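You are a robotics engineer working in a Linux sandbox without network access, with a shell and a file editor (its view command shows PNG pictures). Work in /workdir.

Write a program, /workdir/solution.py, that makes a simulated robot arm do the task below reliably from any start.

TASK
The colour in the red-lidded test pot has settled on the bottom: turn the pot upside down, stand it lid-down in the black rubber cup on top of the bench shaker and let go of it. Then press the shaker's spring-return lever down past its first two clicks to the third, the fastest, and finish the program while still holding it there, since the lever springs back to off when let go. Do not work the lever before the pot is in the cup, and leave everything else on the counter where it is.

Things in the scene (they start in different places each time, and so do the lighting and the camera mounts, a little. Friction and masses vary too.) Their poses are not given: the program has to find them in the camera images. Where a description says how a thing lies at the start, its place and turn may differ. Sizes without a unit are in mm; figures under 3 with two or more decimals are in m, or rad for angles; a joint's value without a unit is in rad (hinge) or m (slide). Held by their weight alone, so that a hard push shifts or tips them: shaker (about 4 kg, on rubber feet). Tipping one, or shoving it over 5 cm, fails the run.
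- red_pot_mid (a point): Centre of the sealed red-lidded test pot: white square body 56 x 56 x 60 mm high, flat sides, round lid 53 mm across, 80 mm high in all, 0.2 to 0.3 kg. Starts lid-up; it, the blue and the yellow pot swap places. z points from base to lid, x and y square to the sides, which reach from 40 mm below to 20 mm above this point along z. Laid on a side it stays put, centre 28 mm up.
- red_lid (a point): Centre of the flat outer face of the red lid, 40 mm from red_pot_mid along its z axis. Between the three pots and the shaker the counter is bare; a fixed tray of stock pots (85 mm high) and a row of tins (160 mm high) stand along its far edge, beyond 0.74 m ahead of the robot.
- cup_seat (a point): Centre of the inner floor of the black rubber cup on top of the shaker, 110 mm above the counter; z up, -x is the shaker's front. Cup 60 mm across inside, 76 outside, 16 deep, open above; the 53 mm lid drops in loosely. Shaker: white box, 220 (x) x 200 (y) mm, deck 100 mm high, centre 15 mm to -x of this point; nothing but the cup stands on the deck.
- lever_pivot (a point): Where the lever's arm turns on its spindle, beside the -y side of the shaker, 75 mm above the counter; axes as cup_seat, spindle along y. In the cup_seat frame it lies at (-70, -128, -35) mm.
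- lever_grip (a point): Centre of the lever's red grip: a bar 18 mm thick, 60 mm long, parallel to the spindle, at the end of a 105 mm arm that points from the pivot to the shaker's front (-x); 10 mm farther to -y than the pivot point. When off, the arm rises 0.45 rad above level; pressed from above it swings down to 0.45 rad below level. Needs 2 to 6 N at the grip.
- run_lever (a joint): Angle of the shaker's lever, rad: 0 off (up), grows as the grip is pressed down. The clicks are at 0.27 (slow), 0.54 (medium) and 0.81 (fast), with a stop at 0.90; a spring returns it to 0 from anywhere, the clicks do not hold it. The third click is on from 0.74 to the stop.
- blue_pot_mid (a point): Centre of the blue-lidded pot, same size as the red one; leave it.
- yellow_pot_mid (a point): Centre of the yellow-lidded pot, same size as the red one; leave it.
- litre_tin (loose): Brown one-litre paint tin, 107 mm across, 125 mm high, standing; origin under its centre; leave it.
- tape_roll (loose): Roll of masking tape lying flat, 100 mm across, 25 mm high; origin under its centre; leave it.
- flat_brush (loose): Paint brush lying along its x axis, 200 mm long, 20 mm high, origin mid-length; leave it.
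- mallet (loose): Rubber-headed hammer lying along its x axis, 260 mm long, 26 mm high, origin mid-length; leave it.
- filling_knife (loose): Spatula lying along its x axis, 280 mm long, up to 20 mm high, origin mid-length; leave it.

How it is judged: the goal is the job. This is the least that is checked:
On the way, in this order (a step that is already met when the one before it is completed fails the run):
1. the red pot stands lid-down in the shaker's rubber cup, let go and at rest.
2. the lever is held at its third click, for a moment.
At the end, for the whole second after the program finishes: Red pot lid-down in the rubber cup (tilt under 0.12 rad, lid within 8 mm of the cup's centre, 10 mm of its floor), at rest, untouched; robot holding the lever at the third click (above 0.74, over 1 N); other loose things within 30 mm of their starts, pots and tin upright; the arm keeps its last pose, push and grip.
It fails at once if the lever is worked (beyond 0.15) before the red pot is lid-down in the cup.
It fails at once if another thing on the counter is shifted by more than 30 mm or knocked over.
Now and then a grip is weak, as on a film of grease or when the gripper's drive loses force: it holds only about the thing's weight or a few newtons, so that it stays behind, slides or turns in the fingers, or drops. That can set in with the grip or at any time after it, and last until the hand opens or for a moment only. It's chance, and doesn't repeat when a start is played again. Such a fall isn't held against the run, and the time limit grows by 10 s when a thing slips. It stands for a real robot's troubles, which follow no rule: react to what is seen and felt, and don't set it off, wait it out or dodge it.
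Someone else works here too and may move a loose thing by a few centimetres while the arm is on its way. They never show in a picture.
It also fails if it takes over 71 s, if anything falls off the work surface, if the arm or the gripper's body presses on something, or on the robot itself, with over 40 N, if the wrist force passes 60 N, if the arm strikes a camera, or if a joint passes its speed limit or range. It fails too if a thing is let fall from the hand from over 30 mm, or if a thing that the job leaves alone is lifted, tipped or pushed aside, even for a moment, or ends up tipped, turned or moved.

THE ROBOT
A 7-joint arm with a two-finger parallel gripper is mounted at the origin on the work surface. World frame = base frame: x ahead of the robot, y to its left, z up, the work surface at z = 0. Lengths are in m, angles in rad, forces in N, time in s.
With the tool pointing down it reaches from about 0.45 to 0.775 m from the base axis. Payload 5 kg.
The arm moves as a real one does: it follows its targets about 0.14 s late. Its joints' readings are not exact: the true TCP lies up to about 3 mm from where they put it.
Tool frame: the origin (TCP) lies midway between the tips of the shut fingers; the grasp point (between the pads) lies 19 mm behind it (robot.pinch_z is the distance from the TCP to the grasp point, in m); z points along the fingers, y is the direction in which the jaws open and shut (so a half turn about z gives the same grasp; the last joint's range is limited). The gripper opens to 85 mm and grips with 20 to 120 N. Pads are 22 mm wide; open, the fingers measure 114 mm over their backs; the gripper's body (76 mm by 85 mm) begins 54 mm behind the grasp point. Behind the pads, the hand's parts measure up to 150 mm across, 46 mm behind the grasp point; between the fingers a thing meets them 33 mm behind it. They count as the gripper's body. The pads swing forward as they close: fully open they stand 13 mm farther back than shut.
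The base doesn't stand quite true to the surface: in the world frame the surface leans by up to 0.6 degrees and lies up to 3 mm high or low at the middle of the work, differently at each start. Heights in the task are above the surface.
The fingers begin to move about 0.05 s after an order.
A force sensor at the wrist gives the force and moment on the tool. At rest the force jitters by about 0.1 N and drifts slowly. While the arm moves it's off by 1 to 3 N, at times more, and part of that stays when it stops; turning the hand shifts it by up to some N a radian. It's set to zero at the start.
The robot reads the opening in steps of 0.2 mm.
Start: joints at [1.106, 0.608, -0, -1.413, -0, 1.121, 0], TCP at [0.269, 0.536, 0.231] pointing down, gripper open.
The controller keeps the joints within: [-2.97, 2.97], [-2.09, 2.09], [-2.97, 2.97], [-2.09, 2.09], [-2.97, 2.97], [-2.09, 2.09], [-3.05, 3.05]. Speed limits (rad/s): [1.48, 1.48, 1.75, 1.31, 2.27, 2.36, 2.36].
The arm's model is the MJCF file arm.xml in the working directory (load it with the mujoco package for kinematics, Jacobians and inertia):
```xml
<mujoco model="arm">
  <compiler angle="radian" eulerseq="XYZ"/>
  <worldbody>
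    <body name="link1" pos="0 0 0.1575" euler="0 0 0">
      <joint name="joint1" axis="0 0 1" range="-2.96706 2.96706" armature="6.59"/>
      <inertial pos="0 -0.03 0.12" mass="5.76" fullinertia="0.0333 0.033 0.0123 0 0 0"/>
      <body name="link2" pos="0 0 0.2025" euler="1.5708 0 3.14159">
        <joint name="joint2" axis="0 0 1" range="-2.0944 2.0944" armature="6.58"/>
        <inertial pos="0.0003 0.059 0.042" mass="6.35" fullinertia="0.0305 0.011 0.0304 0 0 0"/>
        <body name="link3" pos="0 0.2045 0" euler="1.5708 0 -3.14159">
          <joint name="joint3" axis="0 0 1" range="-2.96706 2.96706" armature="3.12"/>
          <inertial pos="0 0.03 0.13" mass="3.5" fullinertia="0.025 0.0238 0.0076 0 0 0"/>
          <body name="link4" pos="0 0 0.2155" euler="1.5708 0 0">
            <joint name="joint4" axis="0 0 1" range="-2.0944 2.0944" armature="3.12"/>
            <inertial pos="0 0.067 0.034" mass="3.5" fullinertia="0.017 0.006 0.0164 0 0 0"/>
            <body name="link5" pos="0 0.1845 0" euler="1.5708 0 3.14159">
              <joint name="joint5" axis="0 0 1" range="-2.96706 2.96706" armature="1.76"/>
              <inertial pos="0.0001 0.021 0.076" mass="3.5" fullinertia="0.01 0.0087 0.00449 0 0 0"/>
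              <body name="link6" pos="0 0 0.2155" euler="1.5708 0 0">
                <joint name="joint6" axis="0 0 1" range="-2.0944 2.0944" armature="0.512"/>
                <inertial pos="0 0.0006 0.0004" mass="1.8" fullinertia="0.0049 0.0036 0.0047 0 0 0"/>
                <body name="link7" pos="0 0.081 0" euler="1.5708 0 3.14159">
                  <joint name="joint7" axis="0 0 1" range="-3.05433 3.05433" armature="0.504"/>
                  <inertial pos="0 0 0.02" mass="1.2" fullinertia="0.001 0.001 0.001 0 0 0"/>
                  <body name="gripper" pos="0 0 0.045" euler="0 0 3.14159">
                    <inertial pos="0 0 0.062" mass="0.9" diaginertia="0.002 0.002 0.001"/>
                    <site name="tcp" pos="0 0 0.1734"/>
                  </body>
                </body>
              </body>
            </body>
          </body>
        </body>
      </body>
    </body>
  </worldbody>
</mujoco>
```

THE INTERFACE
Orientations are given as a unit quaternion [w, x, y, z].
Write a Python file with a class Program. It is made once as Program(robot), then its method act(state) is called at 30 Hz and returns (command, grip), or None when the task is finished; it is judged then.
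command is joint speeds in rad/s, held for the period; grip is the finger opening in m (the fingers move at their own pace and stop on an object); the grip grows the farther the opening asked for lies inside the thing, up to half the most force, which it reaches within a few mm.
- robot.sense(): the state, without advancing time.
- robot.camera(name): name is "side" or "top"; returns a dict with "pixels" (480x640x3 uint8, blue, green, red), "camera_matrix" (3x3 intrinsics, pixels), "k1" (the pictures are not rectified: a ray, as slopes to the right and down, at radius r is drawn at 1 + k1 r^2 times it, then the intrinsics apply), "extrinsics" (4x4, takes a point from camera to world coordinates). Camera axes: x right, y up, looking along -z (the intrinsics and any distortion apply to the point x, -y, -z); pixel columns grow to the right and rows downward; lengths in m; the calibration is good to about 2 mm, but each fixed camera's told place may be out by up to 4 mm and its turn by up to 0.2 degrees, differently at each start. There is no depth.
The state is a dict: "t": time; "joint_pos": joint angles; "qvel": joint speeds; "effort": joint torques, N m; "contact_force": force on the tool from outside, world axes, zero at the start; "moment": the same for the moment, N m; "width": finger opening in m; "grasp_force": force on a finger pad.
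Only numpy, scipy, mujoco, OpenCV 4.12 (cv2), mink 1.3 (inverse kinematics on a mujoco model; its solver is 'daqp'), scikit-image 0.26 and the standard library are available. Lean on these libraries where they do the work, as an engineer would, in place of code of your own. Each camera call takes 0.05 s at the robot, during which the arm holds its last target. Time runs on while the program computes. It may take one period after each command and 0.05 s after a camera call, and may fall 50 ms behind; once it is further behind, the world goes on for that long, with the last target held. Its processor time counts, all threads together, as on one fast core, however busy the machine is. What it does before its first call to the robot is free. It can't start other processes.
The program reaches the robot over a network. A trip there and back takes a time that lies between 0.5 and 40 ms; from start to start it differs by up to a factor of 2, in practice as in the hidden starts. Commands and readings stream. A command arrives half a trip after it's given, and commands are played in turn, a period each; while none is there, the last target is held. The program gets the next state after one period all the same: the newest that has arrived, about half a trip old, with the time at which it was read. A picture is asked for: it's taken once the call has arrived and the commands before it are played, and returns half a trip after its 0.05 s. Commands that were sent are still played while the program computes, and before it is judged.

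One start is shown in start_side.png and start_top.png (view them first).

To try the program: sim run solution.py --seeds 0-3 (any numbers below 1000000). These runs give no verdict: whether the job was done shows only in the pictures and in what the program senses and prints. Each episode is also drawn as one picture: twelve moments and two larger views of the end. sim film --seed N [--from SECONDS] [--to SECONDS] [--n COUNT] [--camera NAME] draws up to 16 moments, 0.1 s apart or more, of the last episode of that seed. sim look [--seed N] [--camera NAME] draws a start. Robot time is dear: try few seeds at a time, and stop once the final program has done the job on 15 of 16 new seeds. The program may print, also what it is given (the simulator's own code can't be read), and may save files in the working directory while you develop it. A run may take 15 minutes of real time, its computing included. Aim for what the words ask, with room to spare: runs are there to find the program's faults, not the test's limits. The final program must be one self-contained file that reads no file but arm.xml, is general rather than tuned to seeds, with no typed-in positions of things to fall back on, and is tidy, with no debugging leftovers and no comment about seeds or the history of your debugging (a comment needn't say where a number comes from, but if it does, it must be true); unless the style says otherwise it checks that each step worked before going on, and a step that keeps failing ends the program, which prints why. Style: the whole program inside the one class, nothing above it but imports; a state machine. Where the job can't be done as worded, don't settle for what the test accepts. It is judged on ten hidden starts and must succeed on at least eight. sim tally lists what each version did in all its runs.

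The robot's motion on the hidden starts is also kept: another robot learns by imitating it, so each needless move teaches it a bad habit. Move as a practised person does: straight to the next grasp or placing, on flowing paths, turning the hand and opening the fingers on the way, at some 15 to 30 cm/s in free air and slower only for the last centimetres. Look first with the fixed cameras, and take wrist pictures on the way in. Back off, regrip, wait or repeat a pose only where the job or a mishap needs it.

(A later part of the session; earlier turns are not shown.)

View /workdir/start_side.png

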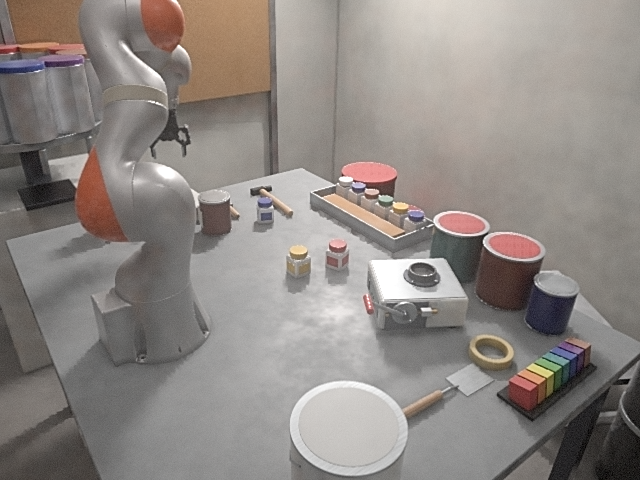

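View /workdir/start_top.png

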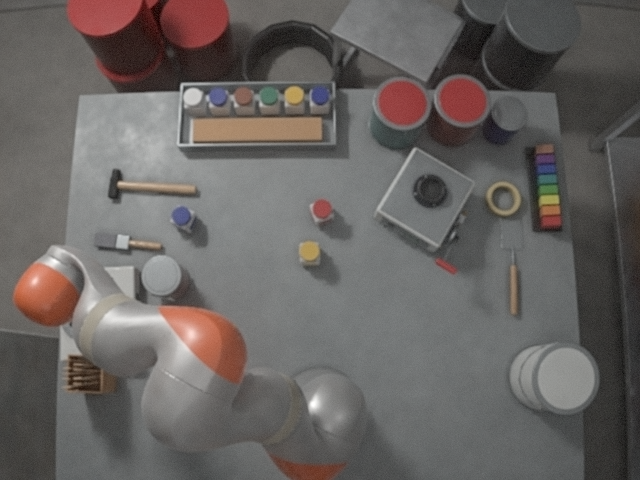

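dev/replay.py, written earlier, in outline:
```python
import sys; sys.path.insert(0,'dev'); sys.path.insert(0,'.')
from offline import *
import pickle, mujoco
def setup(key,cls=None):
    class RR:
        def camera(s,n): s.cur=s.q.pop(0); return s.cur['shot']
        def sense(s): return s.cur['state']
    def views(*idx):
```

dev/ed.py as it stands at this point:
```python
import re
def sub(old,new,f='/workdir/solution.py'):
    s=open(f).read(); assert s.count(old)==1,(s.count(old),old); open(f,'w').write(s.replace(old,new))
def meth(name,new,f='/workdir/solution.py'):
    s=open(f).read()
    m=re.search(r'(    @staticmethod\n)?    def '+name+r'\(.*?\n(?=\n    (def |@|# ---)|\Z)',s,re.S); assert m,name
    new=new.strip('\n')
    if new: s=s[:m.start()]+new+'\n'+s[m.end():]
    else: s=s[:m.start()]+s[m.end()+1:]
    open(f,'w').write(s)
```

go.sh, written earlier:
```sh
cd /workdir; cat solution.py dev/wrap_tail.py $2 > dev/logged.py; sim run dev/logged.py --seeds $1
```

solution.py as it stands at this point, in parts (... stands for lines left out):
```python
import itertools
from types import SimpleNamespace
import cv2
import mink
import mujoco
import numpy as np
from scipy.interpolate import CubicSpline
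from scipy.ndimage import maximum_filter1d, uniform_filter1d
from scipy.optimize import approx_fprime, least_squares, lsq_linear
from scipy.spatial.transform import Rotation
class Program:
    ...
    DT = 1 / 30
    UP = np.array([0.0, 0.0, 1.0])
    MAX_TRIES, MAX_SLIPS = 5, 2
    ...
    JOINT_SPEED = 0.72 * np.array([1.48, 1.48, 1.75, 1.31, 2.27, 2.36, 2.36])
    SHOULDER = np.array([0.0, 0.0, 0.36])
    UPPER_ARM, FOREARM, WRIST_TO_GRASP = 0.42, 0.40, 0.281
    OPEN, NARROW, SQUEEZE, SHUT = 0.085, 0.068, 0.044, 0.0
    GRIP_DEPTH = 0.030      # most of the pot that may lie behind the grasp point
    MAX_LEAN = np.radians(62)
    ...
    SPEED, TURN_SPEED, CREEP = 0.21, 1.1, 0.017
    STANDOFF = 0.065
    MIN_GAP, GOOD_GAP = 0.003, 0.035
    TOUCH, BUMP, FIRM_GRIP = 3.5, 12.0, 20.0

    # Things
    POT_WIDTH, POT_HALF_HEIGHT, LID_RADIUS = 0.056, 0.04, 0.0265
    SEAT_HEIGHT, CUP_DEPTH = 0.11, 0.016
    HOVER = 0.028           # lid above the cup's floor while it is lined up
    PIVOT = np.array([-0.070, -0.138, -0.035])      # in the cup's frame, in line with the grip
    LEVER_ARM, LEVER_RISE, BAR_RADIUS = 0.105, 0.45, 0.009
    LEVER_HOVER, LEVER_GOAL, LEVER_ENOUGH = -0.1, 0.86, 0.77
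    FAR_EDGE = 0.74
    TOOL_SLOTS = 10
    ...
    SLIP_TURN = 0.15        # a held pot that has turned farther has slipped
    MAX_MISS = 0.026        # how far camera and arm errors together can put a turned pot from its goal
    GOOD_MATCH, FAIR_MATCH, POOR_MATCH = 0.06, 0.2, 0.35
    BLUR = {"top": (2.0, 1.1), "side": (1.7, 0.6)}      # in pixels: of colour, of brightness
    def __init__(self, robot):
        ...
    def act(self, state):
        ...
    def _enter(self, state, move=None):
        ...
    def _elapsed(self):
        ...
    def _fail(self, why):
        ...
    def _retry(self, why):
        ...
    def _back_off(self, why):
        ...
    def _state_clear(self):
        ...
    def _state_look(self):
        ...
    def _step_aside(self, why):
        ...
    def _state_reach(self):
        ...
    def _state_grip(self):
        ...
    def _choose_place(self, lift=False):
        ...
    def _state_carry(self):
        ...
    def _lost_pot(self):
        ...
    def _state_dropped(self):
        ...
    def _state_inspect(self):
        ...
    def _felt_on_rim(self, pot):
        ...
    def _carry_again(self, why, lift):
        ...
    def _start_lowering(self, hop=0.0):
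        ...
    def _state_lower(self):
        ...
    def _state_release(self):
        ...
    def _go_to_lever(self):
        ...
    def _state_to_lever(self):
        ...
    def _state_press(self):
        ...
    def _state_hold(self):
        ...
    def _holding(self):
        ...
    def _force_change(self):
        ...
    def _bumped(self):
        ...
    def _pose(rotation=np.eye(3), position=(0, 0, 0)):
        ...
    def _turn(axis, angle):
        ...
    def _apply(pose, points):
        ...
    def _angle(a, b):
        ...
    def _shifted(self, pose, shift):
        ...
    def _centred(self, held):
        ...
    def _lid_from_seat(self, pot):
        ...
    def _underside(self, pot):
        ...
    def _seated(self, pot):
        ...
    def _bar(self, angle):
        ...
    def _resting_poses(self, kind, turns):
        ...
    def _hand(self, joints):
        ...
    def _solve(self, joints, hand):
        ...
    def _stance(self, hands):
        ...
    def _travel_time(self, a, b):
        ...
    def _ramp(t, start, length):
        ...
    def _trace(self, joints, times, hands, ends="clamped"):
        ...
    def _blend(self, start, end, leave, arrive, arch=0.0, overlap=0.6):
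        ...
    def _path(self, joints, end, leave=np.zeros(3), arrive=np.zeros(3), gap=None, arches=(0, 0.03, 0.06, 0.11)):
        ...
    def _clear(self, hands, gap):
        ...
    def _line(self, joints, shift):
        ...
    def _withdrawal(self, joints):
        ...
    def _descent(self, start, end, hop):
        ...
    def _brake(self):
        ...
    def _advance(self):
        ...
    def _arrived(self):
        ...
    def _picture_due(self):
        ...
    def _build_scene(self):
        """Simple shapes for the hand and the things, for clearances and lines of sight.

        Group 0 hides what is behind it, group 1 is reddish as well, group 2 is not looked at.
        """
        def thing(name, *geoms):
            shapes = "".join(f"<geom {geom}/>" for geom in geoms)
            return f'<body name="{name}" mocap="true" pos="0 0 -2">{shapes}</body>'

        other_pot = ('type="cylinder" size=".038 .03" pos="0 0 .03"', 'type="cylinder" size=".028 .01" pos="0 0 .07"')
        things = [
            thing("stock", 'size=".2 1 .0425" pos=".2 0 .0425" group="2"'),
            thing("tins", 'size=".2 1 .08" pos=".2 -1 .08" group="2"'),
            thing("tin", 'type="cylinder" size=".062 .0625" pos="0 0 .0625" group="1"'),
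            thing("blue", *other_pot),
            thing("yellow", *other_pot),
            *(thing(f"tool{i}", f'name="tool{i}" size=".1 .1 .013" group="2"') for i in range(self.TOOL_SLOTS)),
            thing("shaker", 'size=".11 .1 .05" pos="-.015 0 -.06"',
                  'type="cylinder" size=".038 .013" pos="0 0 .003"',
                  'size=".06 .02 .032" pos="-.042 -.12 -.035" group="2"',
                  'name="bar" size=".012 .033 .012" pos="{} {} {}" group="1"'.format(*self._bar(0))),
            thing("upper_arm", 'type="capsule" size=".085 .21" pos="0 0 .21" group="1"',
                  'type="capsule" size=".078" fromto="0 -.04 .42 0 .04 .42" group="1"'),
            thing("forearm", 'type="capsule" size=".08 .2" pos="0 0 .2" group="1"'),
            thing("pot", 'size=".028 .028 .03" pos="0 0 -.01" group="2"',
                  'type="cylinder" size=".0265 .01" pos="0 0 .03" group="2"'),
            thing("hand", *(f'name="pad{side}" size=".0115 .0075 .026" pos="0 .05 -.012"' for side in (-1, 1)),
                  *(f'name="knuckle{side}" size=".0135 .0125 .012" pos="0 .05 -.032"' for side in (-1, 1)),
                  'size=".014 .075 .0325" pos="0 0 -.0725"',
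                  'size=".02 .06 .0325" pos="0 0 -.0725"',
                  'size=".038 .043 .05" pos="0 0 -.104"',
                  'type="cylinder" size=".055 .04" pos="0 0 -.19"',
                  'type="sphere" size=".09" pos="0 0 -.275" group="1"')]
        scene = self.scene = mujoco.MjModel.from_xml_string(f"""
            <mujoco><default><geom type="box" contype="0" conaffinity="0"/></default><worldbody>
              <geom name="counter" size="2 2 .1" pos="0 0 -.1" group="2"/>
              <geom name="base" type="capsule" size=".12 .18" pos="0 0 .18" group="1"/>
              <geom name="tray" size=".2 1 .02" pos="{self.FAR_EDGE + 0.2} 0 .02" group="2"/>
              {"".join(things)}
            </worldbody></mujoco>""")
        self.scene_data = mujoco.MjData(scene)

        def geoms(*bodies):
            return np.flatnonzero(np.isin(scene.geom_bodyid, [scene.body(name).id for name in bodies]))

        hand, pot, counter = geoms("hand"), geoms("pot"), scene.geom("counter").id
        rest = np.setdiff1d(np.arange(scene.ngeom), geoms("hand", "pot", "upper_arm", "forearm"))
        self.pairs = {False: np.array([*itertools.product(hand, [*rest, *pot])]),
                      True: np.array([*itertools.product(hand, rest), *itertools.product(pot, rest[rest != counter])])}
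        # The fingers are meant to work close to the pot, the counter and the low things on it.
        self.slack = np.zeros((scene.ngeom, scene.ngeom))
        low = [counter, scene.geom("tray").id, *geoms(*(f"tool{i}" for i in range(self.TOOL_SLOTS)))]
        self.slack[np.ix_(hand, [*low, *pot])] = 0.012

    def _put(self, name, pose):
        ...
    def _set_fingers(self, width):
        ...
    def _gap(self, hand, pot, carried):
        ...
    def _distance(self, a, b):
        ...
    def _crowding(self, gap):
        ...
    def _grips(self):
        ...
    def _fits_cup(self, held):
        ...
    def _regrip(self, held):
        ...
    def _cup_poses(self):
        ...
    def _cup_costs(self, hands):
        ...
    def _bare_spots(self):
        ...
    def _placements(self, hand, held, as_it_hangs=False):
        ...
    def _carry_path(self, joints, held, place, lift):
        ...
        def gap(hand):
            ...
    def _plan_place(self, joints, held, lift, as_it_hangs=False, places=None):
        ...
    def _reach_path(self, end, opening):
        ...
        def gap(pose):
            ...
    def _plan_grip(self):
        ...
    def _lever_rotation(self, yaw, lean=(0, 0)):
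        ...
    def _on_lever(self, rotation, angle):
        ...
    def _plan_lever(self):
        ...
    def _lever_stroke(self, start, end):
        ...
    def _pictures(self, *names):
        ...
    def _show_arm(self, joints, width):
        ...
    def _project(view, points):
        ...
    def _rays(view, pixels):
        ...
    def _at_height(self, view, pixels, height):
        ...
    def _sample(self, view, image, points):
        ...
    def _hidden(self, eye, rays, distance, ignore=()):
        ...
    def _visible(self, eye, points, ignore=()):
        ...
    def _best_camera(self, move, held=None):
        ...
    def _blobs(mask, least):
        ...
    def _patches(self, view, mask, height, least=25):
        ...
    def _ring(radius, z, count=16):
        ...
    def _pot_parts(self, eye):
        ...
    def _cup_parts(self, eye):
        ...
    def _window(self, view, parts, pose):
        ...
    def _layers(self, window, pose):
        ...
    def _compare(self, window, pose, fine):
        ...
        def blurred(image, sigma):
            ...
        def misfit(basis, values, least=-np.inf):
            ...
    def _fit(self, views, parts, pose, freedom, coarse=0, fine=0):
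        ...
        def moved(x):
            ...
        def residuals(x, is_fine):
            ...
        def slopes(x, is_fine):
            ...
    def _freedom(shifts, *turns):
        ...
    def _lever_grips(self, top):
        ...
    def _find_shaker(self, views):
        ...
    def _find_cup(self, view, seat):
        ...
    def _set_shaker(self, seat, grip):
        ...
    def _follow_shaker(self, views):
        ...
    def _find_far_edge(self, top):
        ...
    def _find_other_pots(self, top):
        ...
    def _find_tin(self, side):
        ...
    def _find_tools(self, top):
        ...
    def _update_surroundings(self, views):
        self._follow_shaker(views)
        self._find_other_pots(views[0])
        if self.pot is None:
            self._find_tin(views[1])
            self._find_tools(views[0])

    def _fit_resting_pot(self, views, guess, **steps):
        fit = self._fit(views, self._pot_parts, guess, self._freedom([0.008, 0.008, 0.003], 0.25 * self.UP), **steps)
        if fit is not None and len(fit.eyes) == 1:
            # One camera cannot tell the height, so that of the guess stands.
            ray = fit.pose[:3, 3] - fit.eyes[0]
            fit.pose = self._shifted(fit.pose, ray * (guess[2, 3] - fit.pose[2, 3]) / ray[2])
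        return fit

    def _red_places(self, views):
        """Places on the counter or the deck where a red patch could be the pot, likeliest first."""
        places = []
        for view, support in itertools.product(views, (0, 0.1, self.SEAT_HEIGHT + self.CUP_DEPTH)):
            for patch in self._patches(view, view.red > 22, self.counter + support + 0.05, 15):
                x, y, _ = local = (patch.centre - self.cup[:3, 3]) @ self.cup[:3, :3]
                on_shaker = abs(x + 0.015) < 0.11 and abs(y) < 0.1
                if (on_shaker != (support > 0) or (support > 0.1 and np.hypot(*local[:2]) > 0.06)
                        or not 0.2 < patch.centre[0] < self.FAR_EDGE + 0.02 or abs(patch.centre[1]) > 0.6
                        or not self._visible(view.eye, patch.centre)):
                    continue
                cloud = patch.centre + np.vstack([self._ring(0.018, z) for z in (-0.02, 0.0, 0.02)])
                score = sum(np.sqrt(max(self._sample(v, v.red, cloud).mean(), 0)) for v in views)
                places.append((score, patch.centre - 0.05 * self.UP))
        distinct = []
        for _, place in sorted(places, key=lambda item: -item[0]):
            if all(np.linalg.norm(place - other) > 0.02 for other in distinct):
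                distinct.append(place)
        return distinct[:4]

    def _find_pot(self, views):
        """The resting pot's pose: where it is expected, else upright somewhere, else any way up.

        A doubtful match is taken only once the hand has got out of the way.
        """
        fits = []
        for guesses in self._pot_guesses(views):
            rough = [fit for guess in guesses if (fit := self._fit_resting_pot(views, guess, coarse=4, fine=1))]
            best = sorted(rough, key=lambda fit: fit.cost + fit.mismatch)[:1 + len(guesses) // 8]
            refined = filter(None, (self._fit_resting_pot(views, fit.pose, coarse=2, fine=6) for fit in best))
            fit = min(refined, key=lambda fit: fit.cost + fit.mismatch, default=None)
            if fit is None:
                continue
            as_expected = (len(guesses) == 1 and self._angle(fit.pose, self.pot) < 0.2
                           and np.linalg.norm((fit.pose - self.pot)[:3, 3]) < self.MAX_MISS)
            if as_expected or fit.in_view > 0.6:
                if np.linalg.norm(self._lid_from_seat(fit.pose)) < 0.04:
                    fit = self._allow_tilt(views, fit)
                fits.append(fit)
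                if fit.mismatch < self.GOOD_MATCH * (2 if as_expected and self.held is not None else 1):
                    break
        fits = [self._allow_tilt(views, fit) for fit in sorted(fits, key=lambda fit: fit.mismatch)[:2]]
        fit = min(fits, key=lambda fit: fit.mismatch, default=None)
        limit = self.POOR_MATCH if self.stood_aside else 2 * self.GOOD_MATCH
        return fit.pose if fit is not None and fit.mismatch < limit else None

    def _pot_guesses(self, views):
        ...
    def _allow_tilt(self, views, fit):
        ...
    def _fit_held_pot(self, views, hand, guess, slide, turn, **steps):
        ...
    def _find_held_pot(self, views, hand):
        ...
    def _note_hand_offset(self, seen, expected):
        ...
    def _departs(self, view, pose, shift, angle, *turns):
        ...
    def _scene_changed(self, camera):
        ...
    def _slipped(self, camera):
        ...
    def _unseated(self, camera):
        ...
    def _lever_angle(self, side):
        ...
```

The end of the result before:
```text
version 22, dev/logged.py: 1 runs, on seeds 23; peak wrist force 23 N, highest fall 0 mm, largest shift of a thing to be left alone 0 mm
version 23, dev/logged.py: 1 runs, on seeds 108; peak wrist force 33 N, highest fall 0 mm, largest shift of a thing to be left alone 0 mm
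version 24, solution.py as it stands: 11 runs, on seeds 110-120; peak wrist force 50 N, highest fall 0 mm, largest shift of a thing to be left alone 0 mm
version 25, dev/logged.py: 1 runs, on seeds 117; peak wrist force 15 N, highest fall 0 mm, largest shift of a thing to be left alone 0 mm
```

```bash
cd /workdir && cat > dev/peaks.py <<'E'
import pickle,glob,os,numpy as np,sys
for fn in sorted(glob.glob('data/run_*'),key=os.path.getmtime)[-int(sys.argv[1]):]:
    L=pickle.load(open(fn,'rb')); out=[]; T=L['ticks']
    n=np.array([np.linalg.norm(t['contact_force']) for t in T])
    for i in range(3,len(T)-3):
        if n[i]>float(sys.argv[2]) and n[i]==n[i-3:i+4].max(): out.append('%.1f %s/%s %.0f'%(T[i]['t'],T[i-3]['phase'],T[i]['phase'],n[i]))
    print(fn[9:15],out)
E
python dev/peaks.py 30 12; sed "s/@@/'weak',False,0.05,40,1/" dev/fault_t.py > dev/fault.py; bash dev/go.sh 117 dev/fault.py; python dev/peaks.py 1 10
```

```text
d662c2 ['7.4 lower/release 24', '10.2 grip/grip 16', '14.5 lower/release 27', '18.5 press/press 18', '18.8 press/press 13']
9e22cd ['8.1 lower/release 24', '15.4 lower/release 18', '18.2 press/press 14']
e57ab2 ['10.0 lower/release 24', '12.3 grip/grip 13', '16.9 lower/release 20', '19.8 press/press 14']
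82d1d8 ['7.5 lower/release 23', '14.3 lower/release 26', '21.9 press/press 16', '24.5 hold/hold 19']
922385 ['4.0 reach/grip 21', '8.1 lower/release 24', '15.3 lower/release 16', '22.7 press/press 15', '24.9 hold/hold 15']
1c1250 ['3.7 grip/grip 20', '7.9 lower/release 21', '15.2 lower/release 21', '22.8 press/press 15', '25.3 hold/hold 17']
239697 ['7.0 lower/release 21', '18.5 lower/release 14']
5e2d3b ['3.5 reach/grip 34', '6.7 lower/release 25', '14.5 lower/release 22', '17.2 press/press 15']
d60dbc ['7.0 lower/release 16', '15.2 lower/release 22', '18.0 press/press 12']
e11c59 ['17.1 lower/release 31', '20.0 press/press 13']
5f8883 ['4.4 grip/grip 28', '11.4 lower/release 25', '19.9 lower/release 23', '22.9 press/press 16']
693405 ['6.8 lower/release 24', '15.0 lower/release 22', '17.9 press/press 14']
cfc184 ['8.6 lower/release 21', '17.3 lower/release 15', '20.0 press/press 14']
f9b251 ['8.6 grip/grip 16', '12.6 carry/inspect 26', '15.1 lower/release 18', '17.9 press/press 14']
2b0bc3 ['6.9 lower/release 18', '15.5 lower/release 22', '20.0 grip/grip 13', '22.6 lower/release 31', '31.1 lower/release 22', '34.1 press/press 16']
2a699e ['7.3 lower/release 14', '13.9 lower/inspect 17', '16.5 lower/release 20', '19.3 press/press 12']
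78cced ['3.5 grip/grip 28', '6.5 lower/release 15', '23.6 lower/release 23', '26.8 press/press 17', '27.1 press/press 13']
a98b00 ['6.1 lower/release 25', '17.1 press/press 13']
aecc0c ['7.6 lower/release 25', '28.7 lower/release 18', '31.2 press/press 13']
066899 ['7.3 lower/release 25', '13.3 lower/inspect 20', '14.3 lower/inspect 17', '15.4 lower/inspect 13', '17.5 lower/release 21', '20.2 press/press 15']
a5e2c3 ['12.0 lower/release 15', '18.8 lower/release 24', '21.5 press/press 13']
41b3a1 ['7.3 lower/release 22', '27.7 lower/release 19', '30.2 press/press 15']
355bad ['17.0 lower/release 20', '19.6 press/press 15']
e2accd ['7.8 lower/release 19', '15.7 lower/release 22', '18.3 press/press 12']
ef1b05 ['10.2 lower/release 19', '16.3 lower/inspect 13', '18.7 lower/inspect 20', '19.9 lower/inspect 19', '21.0 lower/inspect 14', '25.1 lower/release 23']
aa3b9d ['7.8 lower/release 18', '14.6 lower/inspect 14', '16.7 lower/release 27']
68f32e ['7.6 lower/release 20', '14.5 lower/lower 13', '14.8 lower/inspect 35', '15.2 lower/release 17', '18.3 press/press 14', '19.8 press/hold 26']
c9eeda ['8.9 lower/release 18', '15.0 lower/release 16', '17.7 press/press 14']
seed 117: ran (27.9 s, 4.1 s of it while the program computed)
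  peaks (forces smoothed over 0.04 s; joint_speed as a share of its limit): {'wrist_N': 50.64, 'joint_speed': 0.72}; upsets: ['red_pot was moved 29 mm at 2.3 s']
  printed:
     0.00 look>reach cpu 0.40 pot [0.591 0.031 0.041] zz 1.00 off [0. 0. 0.]
        fit reach ['top'] d= [13.8 25.6  3.2] ang 0.195 mis 0.005 cams 1
    3.0 s: something was moved
     2.90 reach>clear cpu 0.02 
     3.36 clear>look cpu 0.00 
     3.39 look>reach cpu 0.46 pot [0.646 0.107 0.006] zz 1.00 off [0. 0. 0.]
     4.64 reach>grip cpu 0.00 
    5.7 s: the fingers did not close on the pot's sides
     5.65 grip>clear cpu 0.00 w 0.0445 f 25
     6.58 clear>look cpu 0.00 
     6.62 look>reach cpu 2.90 pot [0.604 0.058 0.041] zz 1.00 off [0. 0. 0.]
        fit reach ['top'] d= [ 0.7 -1.6  0.2] ang 0.050 mis 0.083 cams 1
    10.70 reach>grip cpu 0.00 
    11.03 grip>carry cpu 0.00 w 0.0550 f 63
    11.17 FAULT
       force 16.2 width 55.9
       force 5.5 width 56.1
        fit carry ['side'] d= [-2.   0.8 -1. ] ang 0.007 mis 0.094 cams 1
    14.02 carry>lower cpu 0.00 
    14.65 lower>release cpu 0.00 height 7.5 dF [-1.2  0.9 15.4]
    14.85 release>look cpu 0.00 
    14.88 look>reach cpu 0.15 pot [0.662 0.025 0.03 ] zz -0.00 off [ 2.4  0.7 -1.6]
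    16.75 reach>grip cpu 0.00 
    17.07 grip>carry cpu 0.00 w 0.0554 f 63
    19.24 carry>inspect cpu 0.00 
        fit inspect ['top', 'side'] d= [ 1.3  4.1 -7. ] ang 0.014 mis 0.019 cams 2
        fit inspect ['top', 'side'] d= [ 0.1 -0.1 -0.2] ang 0.001 mis 0.019 cams 2
    19.27 inspect>lower cpu 0.10 
    20.1 s: the lid caught on the cup's rim
    20.09 lower>inspect cpu 0.00 height 12.2 dF [1.5 3.  7.7]
        fit inspect ['top', 'side'] d= [ 3.1  3.  -1.9] ang 0.028 mis 0.025 cams 2
        fit inspect ['top', 'side'] d= [ 0.8  0.7 -1.4] ang 0.001 mis 0.019 cams 2
    20.12 inspect>lower cpu 0.11 
    22.16 lower>release cpu 0.00 height 0.4 dF [ 0.2  3.5 12.1]
    22.36 release>to_lever cpu 0.02 
        fit to_lever ['side'] d= [-0.9  0.2 -0.7] ang 0.059 mis 0.014 cams 1
    24.22 to_lever>press cpu 0.00 
    26.25 press>hold cpu 0.00 
    Done: the pot is in the cup and the lever is held at 0.83 rad with 3.9 N.
    26.55 hold>done cpu 0.01 
    log c9eeda
seed 117 drawn, picture: /workdir/pics/film_80_117.png
1 run
c9eeda ['5.0 grip/grip 55', '5.4 grip/grip 51', '5.7 grip/grip 51', '14.7 lower/release 24', '20.1 lower/inspect 17', '22.2 lower/release 21', '24.9 press/press 15']
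```

```bash
cd /workdir && cp data/run_c9eeda.pkl data/run_117bad.pkl; OMP_NUM_THREADS=1 python - <<'E'
import sys; sys.path.insert(0,'dev')
from replay import *
L,p,views=setup('117bad'); P=L['pics']
for t,s,v,pose,f in L['fits']:
    if f and (2<t<5 or (6<t<7 and f['mismatch']<.2)): print(round(t,1),s,pose[:3,3].round(3),'->',f['pose'][:3,3].round(3),f['pose'][:3,2].round(2),'mis %.3f cost %.3f'%(f['mismatch'],f['cost']),len(f['eyes']),round(f['in_view'],2))
T=[]
q=P[8]['pot']
for i in (3,4,6,7):
    v=views(i)[0]; T.append(crop(p,v,P[i],q,half=40,z=4))
cv2.imwrite('dev/m.png',np.vstack([np.hstack(T[:2]),np.hstack(T[2:])]))
E
```

View /workdir/dev/m.png

```text
3.0 reach [0.591 0.031 0.041] -> [0.605 0.056 0.044] [0. 0. 1.] mis 0.005 cost 0.107 1 1.0
3.5 look [0.591 0.031 0.041] -> [0.606 0.058 0.04 ] [0. 0. 1.] mis 0.024 cost 0.216 2 1.94
3.5 look [0.606 0.058 0.04 ] -> [0.605 0.058 0.04 ] [0. 0. 1.] mis 0.097 cost 0.339 2 1.97
3.5 look [0.635 0.097 0.039] -> [0.66  0.119 0.013] [0. 0. 1.] mis 0.532 cost 0.973 2 1.52
3.5 look [0.635 0.097 0.039] -> [0.668 0.13  0.006] [0. 0. 1.] mis 0.469 cost 0.988 2 1.56
3.5 look [0.635 0.097 0.039] -> [0.654 0.111 0.015] [0. 0. 1.] mis 0.518 cost 1.002 2 1.52
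3.5 look [0.668 0.13  0.006] -> [0.646 0.107 0.006] [0. 0. 1.] mis 0.036 cost 0.299 1 0.97
6.7 look [0.613 0.056 0.039] -> [0.604 0.057 0.041] [0. 0. 1.] mis 0.088 cost 0.342 2 2.0
6.7 look [0.613 0.056 0.039] -> [0.605 0.057 0.041] [0. 0. 1.] mis 0.047 cost 0.272 2 2.0
6.7 look [0.613 0.056 0.039] -> [0.605 0.057 0.041] [0. 0. 1.] mis 0.051 cost 0.269 2 2.0
6.7 look [0.605 0.057 0.041] -> [0.605 0.057 0.041] [0. 0. 1.] mis 0.063 cost 0.297 2 2.0
6.7 look [0.605 0.057 0.041] -> [0.605 0.057 0.041] [0. 0. 1.] mis 0.063 cost 0.295 2 2.0
6.7 look [0.604 0.057 0.041] -> [0.605 0.058 0.041] [0. 0. 1.] mis 0.063 cost 0.284 2 2.0
6.7 look [0.618 0.075 0.03 ] -> [0.605 0.058 0.041] [0. 0. 1.] mis 0.077 cost 0.362 2 2.0
6.7 look [0.582 0.027 0.055] -> [0.604 0.058 0.041] [0. 0. 1.] mis 0.029 cost 0.206 2 1.99
```

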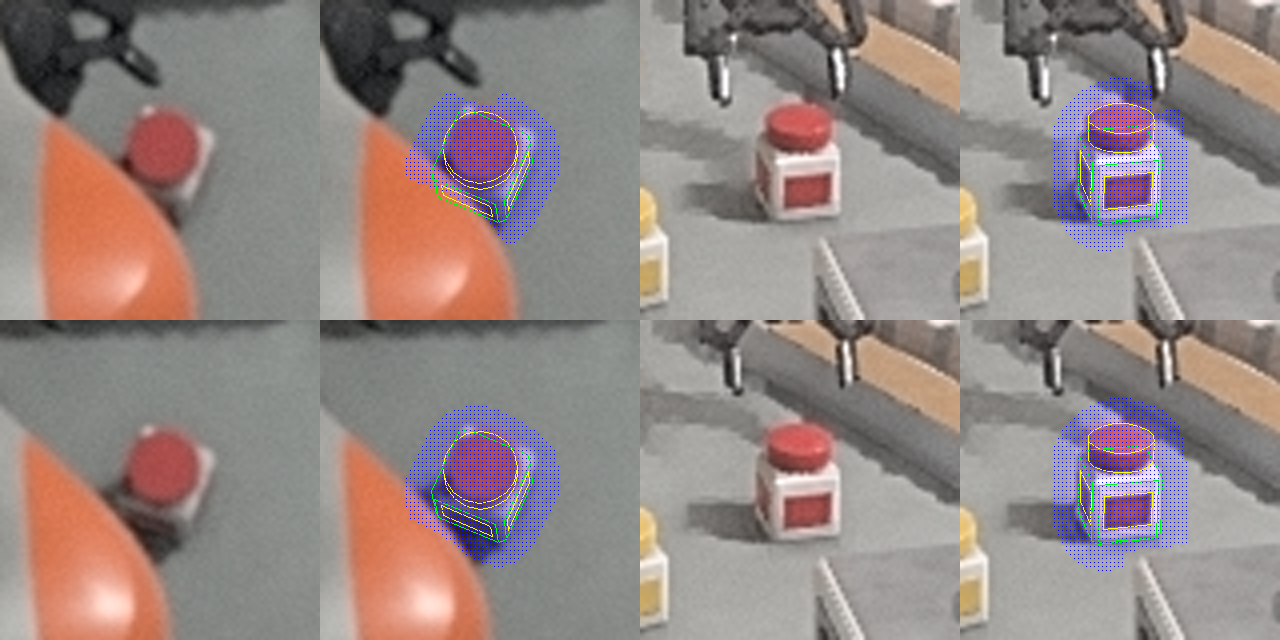

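```bash
cd /workdir/dev && cat mc.py | head -40; cp ../solution.py sol_v24.py; cat > e17.py <<'E'
from ed import *
meth('_fit_resting_pot','''
    def _fit_resting_pot(self, views, guess, **steps):
        """Fit a pot that rests on the counter or the shaker; None if it would be sunk in it or afloat."""
        fit = self._fit(views, self._pot_parts, guess, self._freedom([0.008, 0.008, 0.003], 0.25 * self.UP), **steps)
        if fit is None:
            return None
        support = self._underside(guess)
        on_counter = support < self.DECK_HEIGHT / 2
        if len(fit.eyes) == 1:
            # One camera cannot tell the height, so that of the support stands.
            ray = fit.pose[:3, 3] - fit.eyes[0]
            rise = (np.clip(support, -0.005, 0.005) if on_counter else support) - self._underside(fit.pose)
            fit.pose = self._shifted(fit.pose, ray * rise / ray[2])
        height = self._underside(fit.pose)
        return fit if (abs(height) < 0.014 if on_counter else height > self.DECK_HEIGHT - 0.014) else None
''')
sub('SEAT_HEIGHT, CUP_DEPTH = 0.11, 0.016','DECK_HEIGHT, SEAT_HEIGHT, CUP_DEPTH = 0.10, 0.11, 0.016')
sub('(0, 0.1, self.SEAT_HEIGHT + self.CUP_DEPTH)','(0, self.DECK_HEIGHT, self.SEAT_HEIGHT + self.CUP_DEPTH)')
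sub('(support > 0.1 and np','(support > self.DECK_HEIGHT and np')
sub('size=".078" fromto="0 -.04 .42 0 .04 .42"','size=".095" fromto="0 -.032 .42 0 .032 .42"')
sub('''        self.slack[np.ix_(hand, [*low, *pot])] = 0.012
''','''        self.slack[np.ix_(hand, low)] = 0.005
        self.slack[np.ix_(hand, pot)] = 0.012
''')
E
python e17.py; cd ..; awk 'length>120' solution.py; export OMP_NUM_THREADS=1; python dev/offline.py > dev/off_new.txt; grep -c NO dev/off_new.txt; cp solution.py dev/cur.py; cp dev/sol_v24.py solution.py; python dev/offline.py > dev/off_old.txt; cp dev/cur.py solution.py; diff <(sed 's/ t 0.*//;/replan/d;s/gap *[0-9]*//' dev/off_old.txt) <(sed 's/ t 0.*//;/replan/d;s/gap *[0-9]*//' dev/off_new.txt) | head -60
python - <<'E'
import sys; sys.path.insert(0,'dev'); sys.path.insert(0,'.')
import solution, glob, os, numpy as np
o=solution.Program._allow_tilt
def f(s,v,fit):
    r=o(s,v,fit)
    if r.mismatch<.3: print('mis %.3f view %.2f'%(r.mismatch,r.in_view),end=' | ')
    return r
solution.Program._allow_tilt=f
keys=[x[9:15] for x in sorted(glob.glob('data/run_*'),key=os.path.getmtime)[-26:] if '239697' not in x and 'c9eeda' not in x]
sys.argv=['x']+keys
exec(open('dev/relook.py').read())
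print('hover')
for key in keys:
    L,p,views=setup(key); P=L['pics']
    for i,x in enumerate(P):
        if x['phase']=='inspect' and x['name']=='top':
            V=views(i,i+1); p.held=x['held']; h=p._hand(P[i+1]['state']['joint_pos']); q=p._find_held_pot(V,h); e=h@p.held
            F=[f[4] for f in L['fits'] if abs(f[0]-x['state']['t'])<.2 and f[4] and f[1]=='inspect']
            w=[p._window(v,p._pot_parts,e) for v in V]
            print(key,'%.1f'%x['state']['t'],[a and float(round(a.in_view,2)) for a in w], None if q is None else (((q-e)[:3,3]*1e3).round(1),float(round(p._angle(q,e),3))),'was',F and ((F[-1]['pose']-e)[:3,3]*1e3).round(1))
            break
E
```

```text
import sys; sys.path.insert(0,'dev')
from offline import *
k0=int(sys.argv[1]); rng=np.random.default_rng(k0); res={}
for i in range(k0,24,4):
    d=load(i); p=solution.Program(R(d)); p.now=d['state']; p.target=p.now['joint_pos'].copy()
    V=p._pictures('top','side'); p._find_shaker(V); p._find_far_edge(V[0]); p._update_surroundings(V); pot0=p._find_pot(V)
    for n in range(12):
        mode=['moved','counter','counter','deck'][n%4]
        while True:
            kind='upright' if mode=='moved' else rng.choice(['lying']*4+['upright','inverted'])
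            P=p._resting_poses(kind,1)[0]; P=p._pose(p._turn(p.UP,rng.uniform(0,6.3)))@P
            if mode=='moved': a=rng.uniform(0,6.3); P=p._shifted(pot0,rng.uniform(.015,.04)*np.array([np.cos(a),np.sin(a),0]))
            elif mode=='deck': P=p._shifted(P,p._apply(p.cup,np.array([rng.uniform(-.11,.08),rng.uniform(-.03,.09),-.009])))
            else: P=p._shifted(P,[rng.uniform(.45,.68),rng.uniform(p.cup[1,3],.3),0])
            if p._gap(p._pose(position=[0,0,2]),p._shifted(P,[0,0,.004]),True)>.002: break
        p.pot=P; q=d['state']['joint_pos']
        h=p._pose(p._hand(q)[:3,:3],[.55,P[1,3]+.05,.26]); 
        for a in np.linspace(0,1,8): q=p._solve(q,p._pose(h[:3,:3],a*h[:3,3]+(1-a)*np.array([.27,.536,.25])))
        p.target=q if mode!='moved' else d['state']['joint_pos']
        t=time.process_time(); m=p._plan_grip(); r='FAIL' if not m else 'open' if m.opening>.08 else 'narrow'; t=time.process_time()-t
        res.setdefault(mode,[]).append(r)
        if r=='FAIL' or t>2: print(i,mode,kind,r,P[:3,3],P[:3,2],'gap %.0f t %.1f'%(1e3*p._gap(p._pose(position=[0,0,2]),p._shifted(P,[0,0,.04*(mode=='deck')*0]),True),t))
print({k:{r:v.count(r) for r in set(v)} for k,v in res.items()})
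0
3,5c3,5
<     carry T=3.0 v 0.70 at [0.621 0.103 0.058] lean az   86 tilt 45  zmax 0.09 trav [0.1 0.1 0.  0.1 0.1 0.1 3.1] side
<     reach T=1.7 v 0.72 at [0.619 0.075 0.034] lean az  -94 tilt 45  zmax 0.04 trav [0.6 0.4 0.  0.5 1.6 0.9 1.6] []
<     carry T=2.3 v 0.70 at [ 0.544 -0.22   0.196] lean az   60 tilt 45  zmax 0.21 trav [0.1 0.5 0.  0.2 1.7 0.5 1.5] []
---
>     carry T=3.0 v 0.70 at [0.618 0.142 0.058] lean az  106 tilt 45  zmax 0.09 trav [0.1 0.3 0.  0.3 0.3 0.3 3. ] side
>     reach T=1.7 v 0.71 at [0.625 0.116 0.034] lean az  -74 tilt 45  zmax 0.04 trav [0.6 0.4 0.  0.4 1.6 0.8 1.6] []
>     carry T=2.4 v 0.59 at [ 0.544 -0.22   0.196] lean az   60 tilt 45  zmax 0.21 trav [0.1 0.6 0.  0.3 1.5 0.4 1.5] []
9,11c9,11
<     carry T=2.3 v 0.72 at [0.583 0.175 0.057] lean az  -71 tilt 45  zmax 0.09 trav [0.4 0.5 0.  0.4 1.6 0.7 1.8] side
<     reach T=1.7 v 0.71 at [0.574 0.202 0.033] lean az  109 tilt 45  zmax 0.04 trav [0.7 0.4 0.  0.4 1.6 0.9 1.7] []
<     carry T=3.2 v 0.70 at [ 0.541 -0.25   0.195] lean az   60 tilt 45  zmax 0.21 trav [0.8 0.3 0.  0.3 0.4 0.6 3. ] []
---
>     carry T=2.9 v 0.71 at [0.617 0.233 0.057] lean az  109 tilt 45  zmax 0.09 trav [0.3 0.3 0.  0.5 0.2 0.2 2.9] side
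>     reach T=1.6 v 0.71 at [0.626 0.206 0.033] lean az  -71 tilt 45  zmax 0.04 trav [0.6 0.4 0.  0.4 1.6 0.8 1.5] []
>     carry T=2.9 v 0.46 at [ 0.541 -0.25   0.195] lean az   60 tilt 45  zmax 0.21 trav [0.1 0.6 0.  0.3 1.5 0.3 1.4] []
45,47c45,47
<     carry T=2.4 v 0.71 at [0.575 0.276 0.06 ] lean az  125 tilt 45  zmax 0.09 trav [0.3 0.4 0.  0.1 2.  0.5 1.4] side
<     reach T=1.7 v 0.72 at [0.591 0.254 0.035] lean az  -55 tilt 45  zmax 0.04 trav [0.6 0.4 0.  0.4 1.6 0.9 1.6] []
<     carry T=3.0 v 0.41 at [ 0.578 -0.245  0.197] lean az   60 tilt 45  zmax 0.21 trav [0.2 0.6 0.  0.4 1.4 0.4 1.5] []
---
>     carry T=2.2 v 0.71 at [0.618 0.278 0.06 ] lean az  105 tilt 45  zmax 0.12 trav [0.3 0.6 0.  0.5 1.8 0.6 1.3] side
>     reach T=1.6 v 0.72 at [0.625 0.251 0.035] lean az  -75 tilt 45  zmax 0.04 trav [0.6 0.4 0.  0.5 1.6 0.8 1.4] []
>     carry T=3.0 v 0.44 at [ 0.578 -0.245  0.197] lean az   60 tilt 45  zmax 0.22 trav [0.2 0.6 0.  0.3 1.6 0.3 1.4] []
57,59c57,59
<     carry T=2.5 v 0.72 at [0.465 0.104 0.059] lean az  -53 tilt 45  zmax 0.09 trav [0.6 0.6 0.  0.4 1.3 0.8 2.2] side
<     reach T=2.4 v 0.73 at [0.449 0.126 0.035] lean az  127 tilt 45  zmax 0.04 trav [0.8 0.5 0.  0.5 1.8 1.2 2.3] []
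<     carry T=3.1 v 0.64 at [ 0.583 -0.162  0.197] lean az   75 tilt 45  zmax 0.21 trav [0.7 0.2 0.  0.7 0.6 0.7 2.7] []
---
>     carry T=2.4 v 0.71 at [0.503 0.182 0.059] lean az  -73 tilt 45  zmax 0.09 trav [0.5 0.5 0.  0.3 1.6 0.7 2. ] side
>     reach T=2.0 v 0.71 at [0.495 0.209 0.035] lean az  107 tilt 45  zmax 0.04 trav [0.8 0.4 0.  0.4 1.7 1.  2. ] []
>     carry T=3.0 v 0.70 at [ 0.583 -0.162  0.197] lean az   75 tilt 45  zmax 0.21 trav [0.7 0.2 0.  0.3 0.2 0.4 2.9] []
69,71c69,71
<     carry T=3.1 v 0.70 at [0.459 0.204 0.059] lean az   97 tilt 45  zmax 0.09 trav [0.2 0.2 0.  0.2 0.2 0.2 3.2] side
<     reach T=2.2 v 0.73 at [0.462 0.177 0.035] lean az  -83 tilt 45  zmax 0.04 trav [0.8 0.5 0.  0.4 1.7 1.1 2.1] []
<     carry T=2.3 v 0.71 at [ 0.586 -0.078  0.197] lean az   75 tilt 45  zmax 0.21 trav [0.2 0.6 0.  0.6 1.8 0.6 1.8] []
---
>     carry T=3.0 v 0.70 at [0.456 0.203 0.059] lean az  117 tilt 45  zmax 0.09 trav [0.3 0.3 0.  0.2 0.2 0.2 3.1] side
>     reach T=2.1 v 0.72 at [0.469 0.179 0.035] lean az  -63 tilt 45  zmax 0.04 trav [0.8 0.5 0.  0.4 1.7 1.  2.1] []
>     carry T=2.2 v 0.71 at [ 0.586 -0.078  0.197] lean az   75 tilt 45  zmax 0.21 trav [0.2 0.6 0.  0.4 1.5 0.5 1.8] []
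81,84c81,84
<     carry T=2.5 v 0.71 at [0.503 0.079 0.058] lean az  -68 tilt 45  zmax 0.09 trav [0.8 0.7 0.  0.6 1.3 1.  2. ] side
<     reach T=2.1 v 0.73 at [0.493 0.105 0.034] lean az  112 tilt 45  zmax 0.04 trav [0.8 0.5 0.  0.4 1.7 1.1 2.1] []
<     carry T=3.0 v 0.70 at [ 0.611 -0.226  0.196] lean az   75 tilt 45  zmax 0.21 trav [0.7 0.2 0.  0.6 0.4 0.5 2.7] []
<     lever T=1.8 v 0.57 at [ 0.418 -0.337  0.158] lean az  -39 tilt  0  zmax 0.22 trav [0.6 0.4 0.  0.4 0.8 0.5 0.6] side
---
>     carry T=2.5 v 0.71 at [0.503 0.119 0.058] lean az  -68 tilt 45  zmax 0.09 trav [0.8 0.6 0.  0.6 1.4 1.  1.9] side
>     reach T=2.1 v 0.72 at [0.493 0.145 0.034] lean az  112 tilt 45  zmax 0.04 trav [0.8 0.4 0.  0.4 1.7 1.  2. ] []
>     carry T=3.1 v 0.67 at [ 0.612 -0.226  0.196] lean az   60 tilt 45  zmax 0.21 trav [0.7 0.2 0.  0.7 0.5 0.7 2.8] []
>     lever T=1.7 v 0.70 at [ 0.418 -0.337  0.158] lean az  -39 tilt  0  zmax 0.22 trav [0.6 0.5 0.  0.7 0.7 0.7 0.5] side
93,95c93,95
<     carry T=2.2 v 0.71 at [0.618 0.164 0.057] lean az  105 tilt 45  zmax 0.09 trav [0.5 0.5 0.  0.3 1.6 0.6 1.4] side
<     reach T=1.7 v 0.71 at [0.625 0.137 0.033] lean az  -75 tilt 45  zmax 0.04 trav [0.6 0.4 0.  0.4 1.6 0.8 1.5] []
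<     carry T=2.6 v 0.55 at [ 0.553 -0.239  0.195] lean az   60 tilt 45  zmax 0.21 trav [0.1 0.6 0.  0.3 1.5 0.4 1.5] []
---
>     carry T=2.1 v 0.71 at [0.621 0.044 0.057] lean az   85 tilt 45  zmax 0.09 trav [0.3 0.5 0.  0.3 1.5 0.6 1.5] side
>     reach T=1.7 v 0.72 at [0.618 0.016 0.033] lean az  -95 tilt 45  zmax 0.04 trav [0.7 0.4 0.  0.4 1.6 0.9 1.6] []
>     carry T=2.2 v 0.70 at [ 0.553 -0.239  0.195] lean az   60 tilt 45  zmax 0.21 trav [0.2 0.5 0.  0.2 1.6 0.5 1.5] []
105,107c105,107
<     carry T=2.4 v 0.70 at [0.577 0.256 0.059] lean az  112 tilt 45  zmax 0.09 trav [0.2 0.6 0.  0.6 1.  0.8 2. ] side
mis 0.014 view 1.57 | 82d1d8 7.8 (array([0.62 , 0.143, 0.032]), array([-0.22,  0.98, -0.  ])) was [0.619 0.143 0.031] 0.1s
mis 0.009 view 1.19 | 922385 8.3 (array([0.496, 0.218, 0.029]), array([-0.45,  0.89,  0.  ])) was [0.496 0.217 0.028] 0.1s
mis 0.037 view 1.51 | 1c1250 8.2 (array([0.625, 0.293, 0.029]), array([-0.38,  0.93, -0.  ])) was [0.625 0.292 0.028] 0.1s
mis 0.022 view 1.25 | 5e2d3b 6.9 (array([0.537, 0.273, 0.031]), array([-0.57,  0.82, -0.  ])) was [0.537 0.273 0.031] 0.1s
mis 0.027 view 1.08 | d60dbc 7.2 (array([0.62 , 0.152, 0.032]), array([ 0.29, -0.96,  0.  ])) was [0.62  0.152 0.032] 0.1s
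mis 0.006 view 1.43 | e11c59 3.4 (array([0.641, 0.045, 0.037]), array([0., 0., 1.])) was [0.64  0.045 0.037] 0.1s
mis 0.030 view 1.04 | e11c59 8.7 (array([0.622, 0.133, 0.026]), array([ 0.45, -0.89, -0.  ])) was [0.622 0.133 0.026] 0.1s
mis 0.005 view 2.00 | 5f8883 3.1 (array([0.464, 0.032, 0.038]), array([0., 0., 1.])) was [0.47  0.042 0.031] 0.1s
mis 0.047 view 0.70 | 5f8883 11.6 (array([0.446, 0.176, 0.033]), array([-0.24,  0.97, -0.  ])) was [0.45  0.185 0.027] 0.1s
mis 0.090 view 1.00 | mis 0.090 view 1.00 | 5f8883 13.6 (array([0.449, 0.184, 0.028]), array([-0.23,  0.97,  0.  ])) was [0.45  0.185 0.027] 0.8s
mis 0.018 view 0.99 | 693405 7.0 (array([0.5  , 0.169, 0.029]), array([ 0.1, -1. ,  0. ])) was [0.5   0.169 0.029] 0.1s
mis 0.021 view 0.91 | cfc184 8.8 (array([0.42 , 0.154, 0.028]), array([ 0.14, -0.99,  0.  ])) was [0.42  0.154 0.028] 0.1s
mis 0.007 view 2.00 | f9b251 2.7 (array([0.52 , 0.178, 0.04 ]), array([0., 0., 1.])) was [0.52  0.178 0.04 ] 0.1s
mis 0.030 view 0.96 | f9b251 6.1 (array([0.511, 0.105, 0.027]), array([-0.05, -1.  ,  0.  ])) was [0.519 0.117 0.02 ] 0.8s
mis 0.021 view 1.54 | 2b0bc3 7.2 (array([0.619, 0.155, 0.029]), array([-0.24,  0.97,  0.  ])) was [0.619 0.155 0.03 ] 0.1s
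mis 0.145 view 1.23 | 2b0bc3 15.7 None was [ 0.576 -0.05   0.029] 2.7s
mis 0.018 view 1.37 | 2b0bc3 22.9 (array([0.581, 0.154, 0.03 ]), array([-0.49,  0.87, -0.  ])) was [0.58  0.154 0.03 ] 0.1s
mis 0.009 view 0.71 | 2a699e 2.2 (array([0.447, 0.431, 0.038]), array([0., 0., 1.])) was [0.45  0.437 0.035] 0.0s
mis 0.017 view 1.62 | 2a699e 7.6 (array([0.536, 0.425, 0.027]), array([-0.57,  0.82, -0.  ])) was [0.536 0.425 0.027] 0.1s
mis 0.019 view 1.08 | 78cced 6.8 (array([0.622, 0.21 , 0.027]), array([ 0.34, -0.94,  0.  ])) was [0.622 0.21  0.027] 0.1s
78cced 11.7 None was [0.596 0.104 0.025] 2.2s
mis 0.034 view 1.86 | 78cced 15.3 (array([0.524, 0.082, 0.026]), array([-0.37, -0.93,  0.  ])) was [0.524 0.082 0.026] 2.3s
mis 0.027 view 1.35 | a98b00 6.3 (array([0.576, 0.256, 0.03 ]), array([-0.38,  0.92, -0.  ])) was [0.576 0.256 0.03 ] 0.1s
mis 0.008 view 0.90 | aecc0c 2.6 (array([0.469, 0.292, 0.043]), array([0., 0., 1.])) was [0.462 0.28  0.05 ] 0.0s
mis 0.030 view 1.60 | aecc0c 7.8 (array([0.582, 0.245, 0.032]), array([-0.24,  0.97, -0.  ])) was [0.582 0.245 0.032] 0.1s
mis 0.067 view 1.84 | mis 0.130 view 1.05 | mis 0.067 view 1.84 | mis 0.130 view 1.05 | aecc0c 13.3 (array([ 0.562, -0.247,  0.163]), array([ 0.03,  0.36, -0.93])) was [ 0.608 -0.204  0.131] 4.4s
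mis 0.039 view 1.91 | mis 0.039 view 1.91 | aecc0c 20.3 (array([ 0.569, -0.242,  0.159]), array([-0.  ,  0.33, -0.94])) was [ 0.569 -0.242  0.159] 0.4s
mis 0.016 view 1.35 | 066899 7.5 (array([0.542, 0.004, 0.031]), array([-0.28,  0.96,  0.  ])) was [0.542 0.004 0.031] 0.1s
mis 0.004 view 1.29 | a5e2c3 3.6 (array([ 0.592, -0.011,  0.038]), array([0., 0., 1.])) was [ 0.592 -0.011  0.038] 0.1s
mis 0.008 view 0.29 | a5e2c3 7.1 (array([ 0.592, -0.014,  0.038]), array([0., 0., 1.])) was [ 0.593 -0.013  0.037] 0.0s
mis 0.016 view 1.66 | a5e2c3 12.2 (array([0.62 , 0.12 , 0.026]), array([-0.13,  0.99,  0.  ])) was [0.62  0.12  0.026] 0.1s
mis 0.015 view 1.30 | 41b3a1 7.5 (array([0.623, 0.314, 0.022]), array([-0.5 ,  0.87, -0.  ])) was [0.623 0.314 0.022] 0.1s
mis 0.127 view 1.57 | mis 0.189 view 1.63 | mis 0.176 view 1.16 | mis 0.065 view 1.12 | mis 0.127 view 1.57 | 41b3a1 14.1 (array([ 0.561, -0.082,  0.136]), array([ 0.,  0., -1.])) was [ 0.636 -0.002  0.039] 3.8s
mis 0.020 view 1.88 | mis 0.020 view 1.88 | 41b3a1 18.7 (array([ 0.521, -0.131,  0.155]), array([-0.27, -0.35, -0.9 ])) was [ 0.521 -0.131  0.155] 0.5s
mis 0.063 view 1.85 | 355bad 7.7 (array([0.52 , 0.042, 0.026]), array([-0.7 ,  0.71,  0.  ])) was [0.52  0.042 0.026] 3.7s
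mis 0.007 view 0.88 | e2accd 8.0 (array([0.499, 0.128, 0.028]), array([ 0.16, -0.99,  0.  ])) was [0.499 0.128 0.028] 0.1s
mis 0.018 view 0.98 | ef1b05 2.3 (array([0.462, 0.332, 0.037]), array([0., 0., 1.])) was [0.462 0.332 0.037] 0.1s
mis 0.012 view 1.00 | ef1b05 5.8 (array([0.46 , 0.331, 0.037]), array([0., 0., 1.])) was [0.46  0.331 0.037] 0.0s
mis 0.054 view 1.30 | ef1b05 10.4 (array([0.624, 0.265, 0.025]), array([-0.49,  0.87, -0.  ])) was [0.624 0.265 0.025] 0.1s
mis 0.041 view 2.00 | ef1b05 26.4 (array([ 0.691, -0.289,  0.037]), array([ 0.,  0., -1.])) was [ 0.691 -0.289  0.037] 1.3s
mis 0.047 view 2.00 | ef1b05 29.2 (array([ 0.691, -0.289,  0.037]), array([ 0.,  0., -1.])) was [ 0.691 -0.289  0.037] 0.1s
mis 0.044 view 2.00 | ef1b05 30.9 (array([ 0.691, -0.289,  0.037]), array([ 0.,  0., -1.])) was [ 0.691 -0.289  0.037] 0.1s
mis 0.046 view 2.00 | ef1b05 32.6 (array([ 0.691, -0.289,  0.037]), array([ 0.,  0., -1.])) was [ 0.691 -0.289  0.037] 0.1s
mis 0.046 view 2.00 | ef1b05 34.3 (array([ 0.691, -0.289,  0.037]), array([ 0.,  0., -1.])) was None 0.1s
mis 0.018 view 1.77 | aa3b9d 2.8 (array([0.601, 0.356, 0.035]), array([0., 0., 1.])) was [0.601 0.356 0.035] 0.1s
mis 0.044 view 1.50 | aa3b9d 8.0 (array([0.577, 0.31 , 0.025]), array([-0.42,  0.91,  0.  ])) was [0.577 0.31  0.025] 0.1s
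mis 0.004 view 2.00 | 68f32e 2.9 (array([0.529, 0.123, 0.043]), array([0., 0., 1.])) was [0.528 0.119 0.052] 0.1s
mis 0.017 view 1.07 | 68f32e 7.8 (array([0.539, 0.081, 0.032]), array([ 0.2 , -0.98,  0.  ])) was [0.534 0.079 0.04 ] 0.1s
mis 0.021 view 1.76 | 117bad 3.4 (array([0.604, 0.057, 0.041]), array([0., 0., 1.])) was [0.646 0.107 0.006] 0.1s
mis 0.021 view 1.99 | 117bad 6.7 (array([0.604, 0.057, 0.041]), array([0., 0., 1.])) was [0.604 0.058 0.041] 0.2s
mis 0.079 view 1.66 | 117bad 14.9 (array([0.662, 0.025, 0.03 ]), array([ 0.09,  1.  , -0.  ])) was [0.662 0.025 0.03 ] 0.1s
hover
82d1d8 12.4 [0.61, 0.87] (array([ 0.1,  0.2, -1.8]), 0.001) was [ 1.4  1.2 -2. ]
922385 13.4 [0.57, 0.84] (array([-0.6, -1.1, -5.1]), 0.0) was [ 0.8  0.4 -5.8]
1c1250 13.4 [0.61, 0.86] (array([ 2.1, -1.8, -1.3]), 0.0) was [ 2.3 -1.3 -2.4]
5e2d3b 12.4 [0.52, 0.85] (array([ 0.4, -1.1,  1.4]), 0.0) was [ 0.3 -1.1  1.6]
d60dbc 13.3 [0.6, 0.85] (array([-1.1, -1.5, -1.2]), 0.0) was [-1.  -1.6 -1.2]
e11c59 15.1 [0.41, 0.82] (array([-0.6, -1.7,  2.1]), 0.0) was [-0.7 -1.8  2.1]
5f8883 5.6 [0.6, 0.91] (array([ -0.2, -13.7,   6. ]), 0.013) was [ 8.  -1.9 -2.4]
693405 13.2 [0.62, 0.85] (array([-1. , -5.7,  0.2]), 0.067) was [-1.2 -5.3  1.2]
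cfc184 6.3 [0.57, 0.28] (array([-3. , -1.3,  0.2]), 0.0) was [-3.  -1.3  0.3]
f9b251 13.3 [0.53, 0.85] (array([ 10.7,  10.1, -23.6]), 0.007) was [  8.3   8.  -21.9]
2b0bc3 12.1 [0.53, 0.86] None was [30.  40.5 -6.4]
2a699e 12.8 [0.64, 0.84] (array([-2.2, -6. ,  0.4]), 0.0) was [-2.5 -6.4  0.6]
78cced 21.7 [0.69, 0.57] (array([-1.8,  0.3,  1.4]), 0.0) was [-1.7  0.3  1.4]
a98b00 11.9 [0.49, 0.86] (array([-0.1, -1.8,  2.6]), 0.0) was [-0.1 -1.9  2.6]
aecc0c 26.8 [0.49, 0.85] (array([ 0.5,  1.5, -0.3]), 0.001) was [ 0.5  1.5 -0.3]
066899 12.3 [0.51, 0.87] (array([ 1.4, -0.3,  1.2]), 0.001) was [ 1.4 -0.3  1.4]
a5e2c3 16.9 [0.54, 0.86] (array([-1.6, -3.6,  0.3]), 0.001) was [-1.5 -3.6  0.2]
41b3a1 12.6 [0.37, 0.97] (array([ -6. ,  -8.1, -11.5]), 0.118) was [-6.1 -9.2 -9.1]
355bad 15.2 [0.59, 0.86] (array([ 0.6,  0.1, -5. ]), 0.0) was [ 0.6  0.1 -4.9]
e2accd 13.8 [0.55, 0.87] (array([-0.4, -2.2, -1. ]), 0.001) was [-0.4 -2.1 -1. ]
ef1b05 15.1 [0.53, 0.85] (array([1.6, 1.2, 0.7]), 0.001) was [1.6 1.2 0.7]
aa3b9d 13.3 [0.55, 0.87] (array([ 1.3,  4.5, -9.2]), 0.0) was [ 2.   5.2 -9.7]
68f32e 13.5 [0.53, 0.87] (array([ 6.6,  1.9, -9.6]), 0.0) was [ 5.5 -1.1 -0.1]
117bad 19.3 [0.52, 0.85] (array([ 1.4,  3.9, -7.2]), 0.001) was [ 1.4  4.  -7.2]
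```

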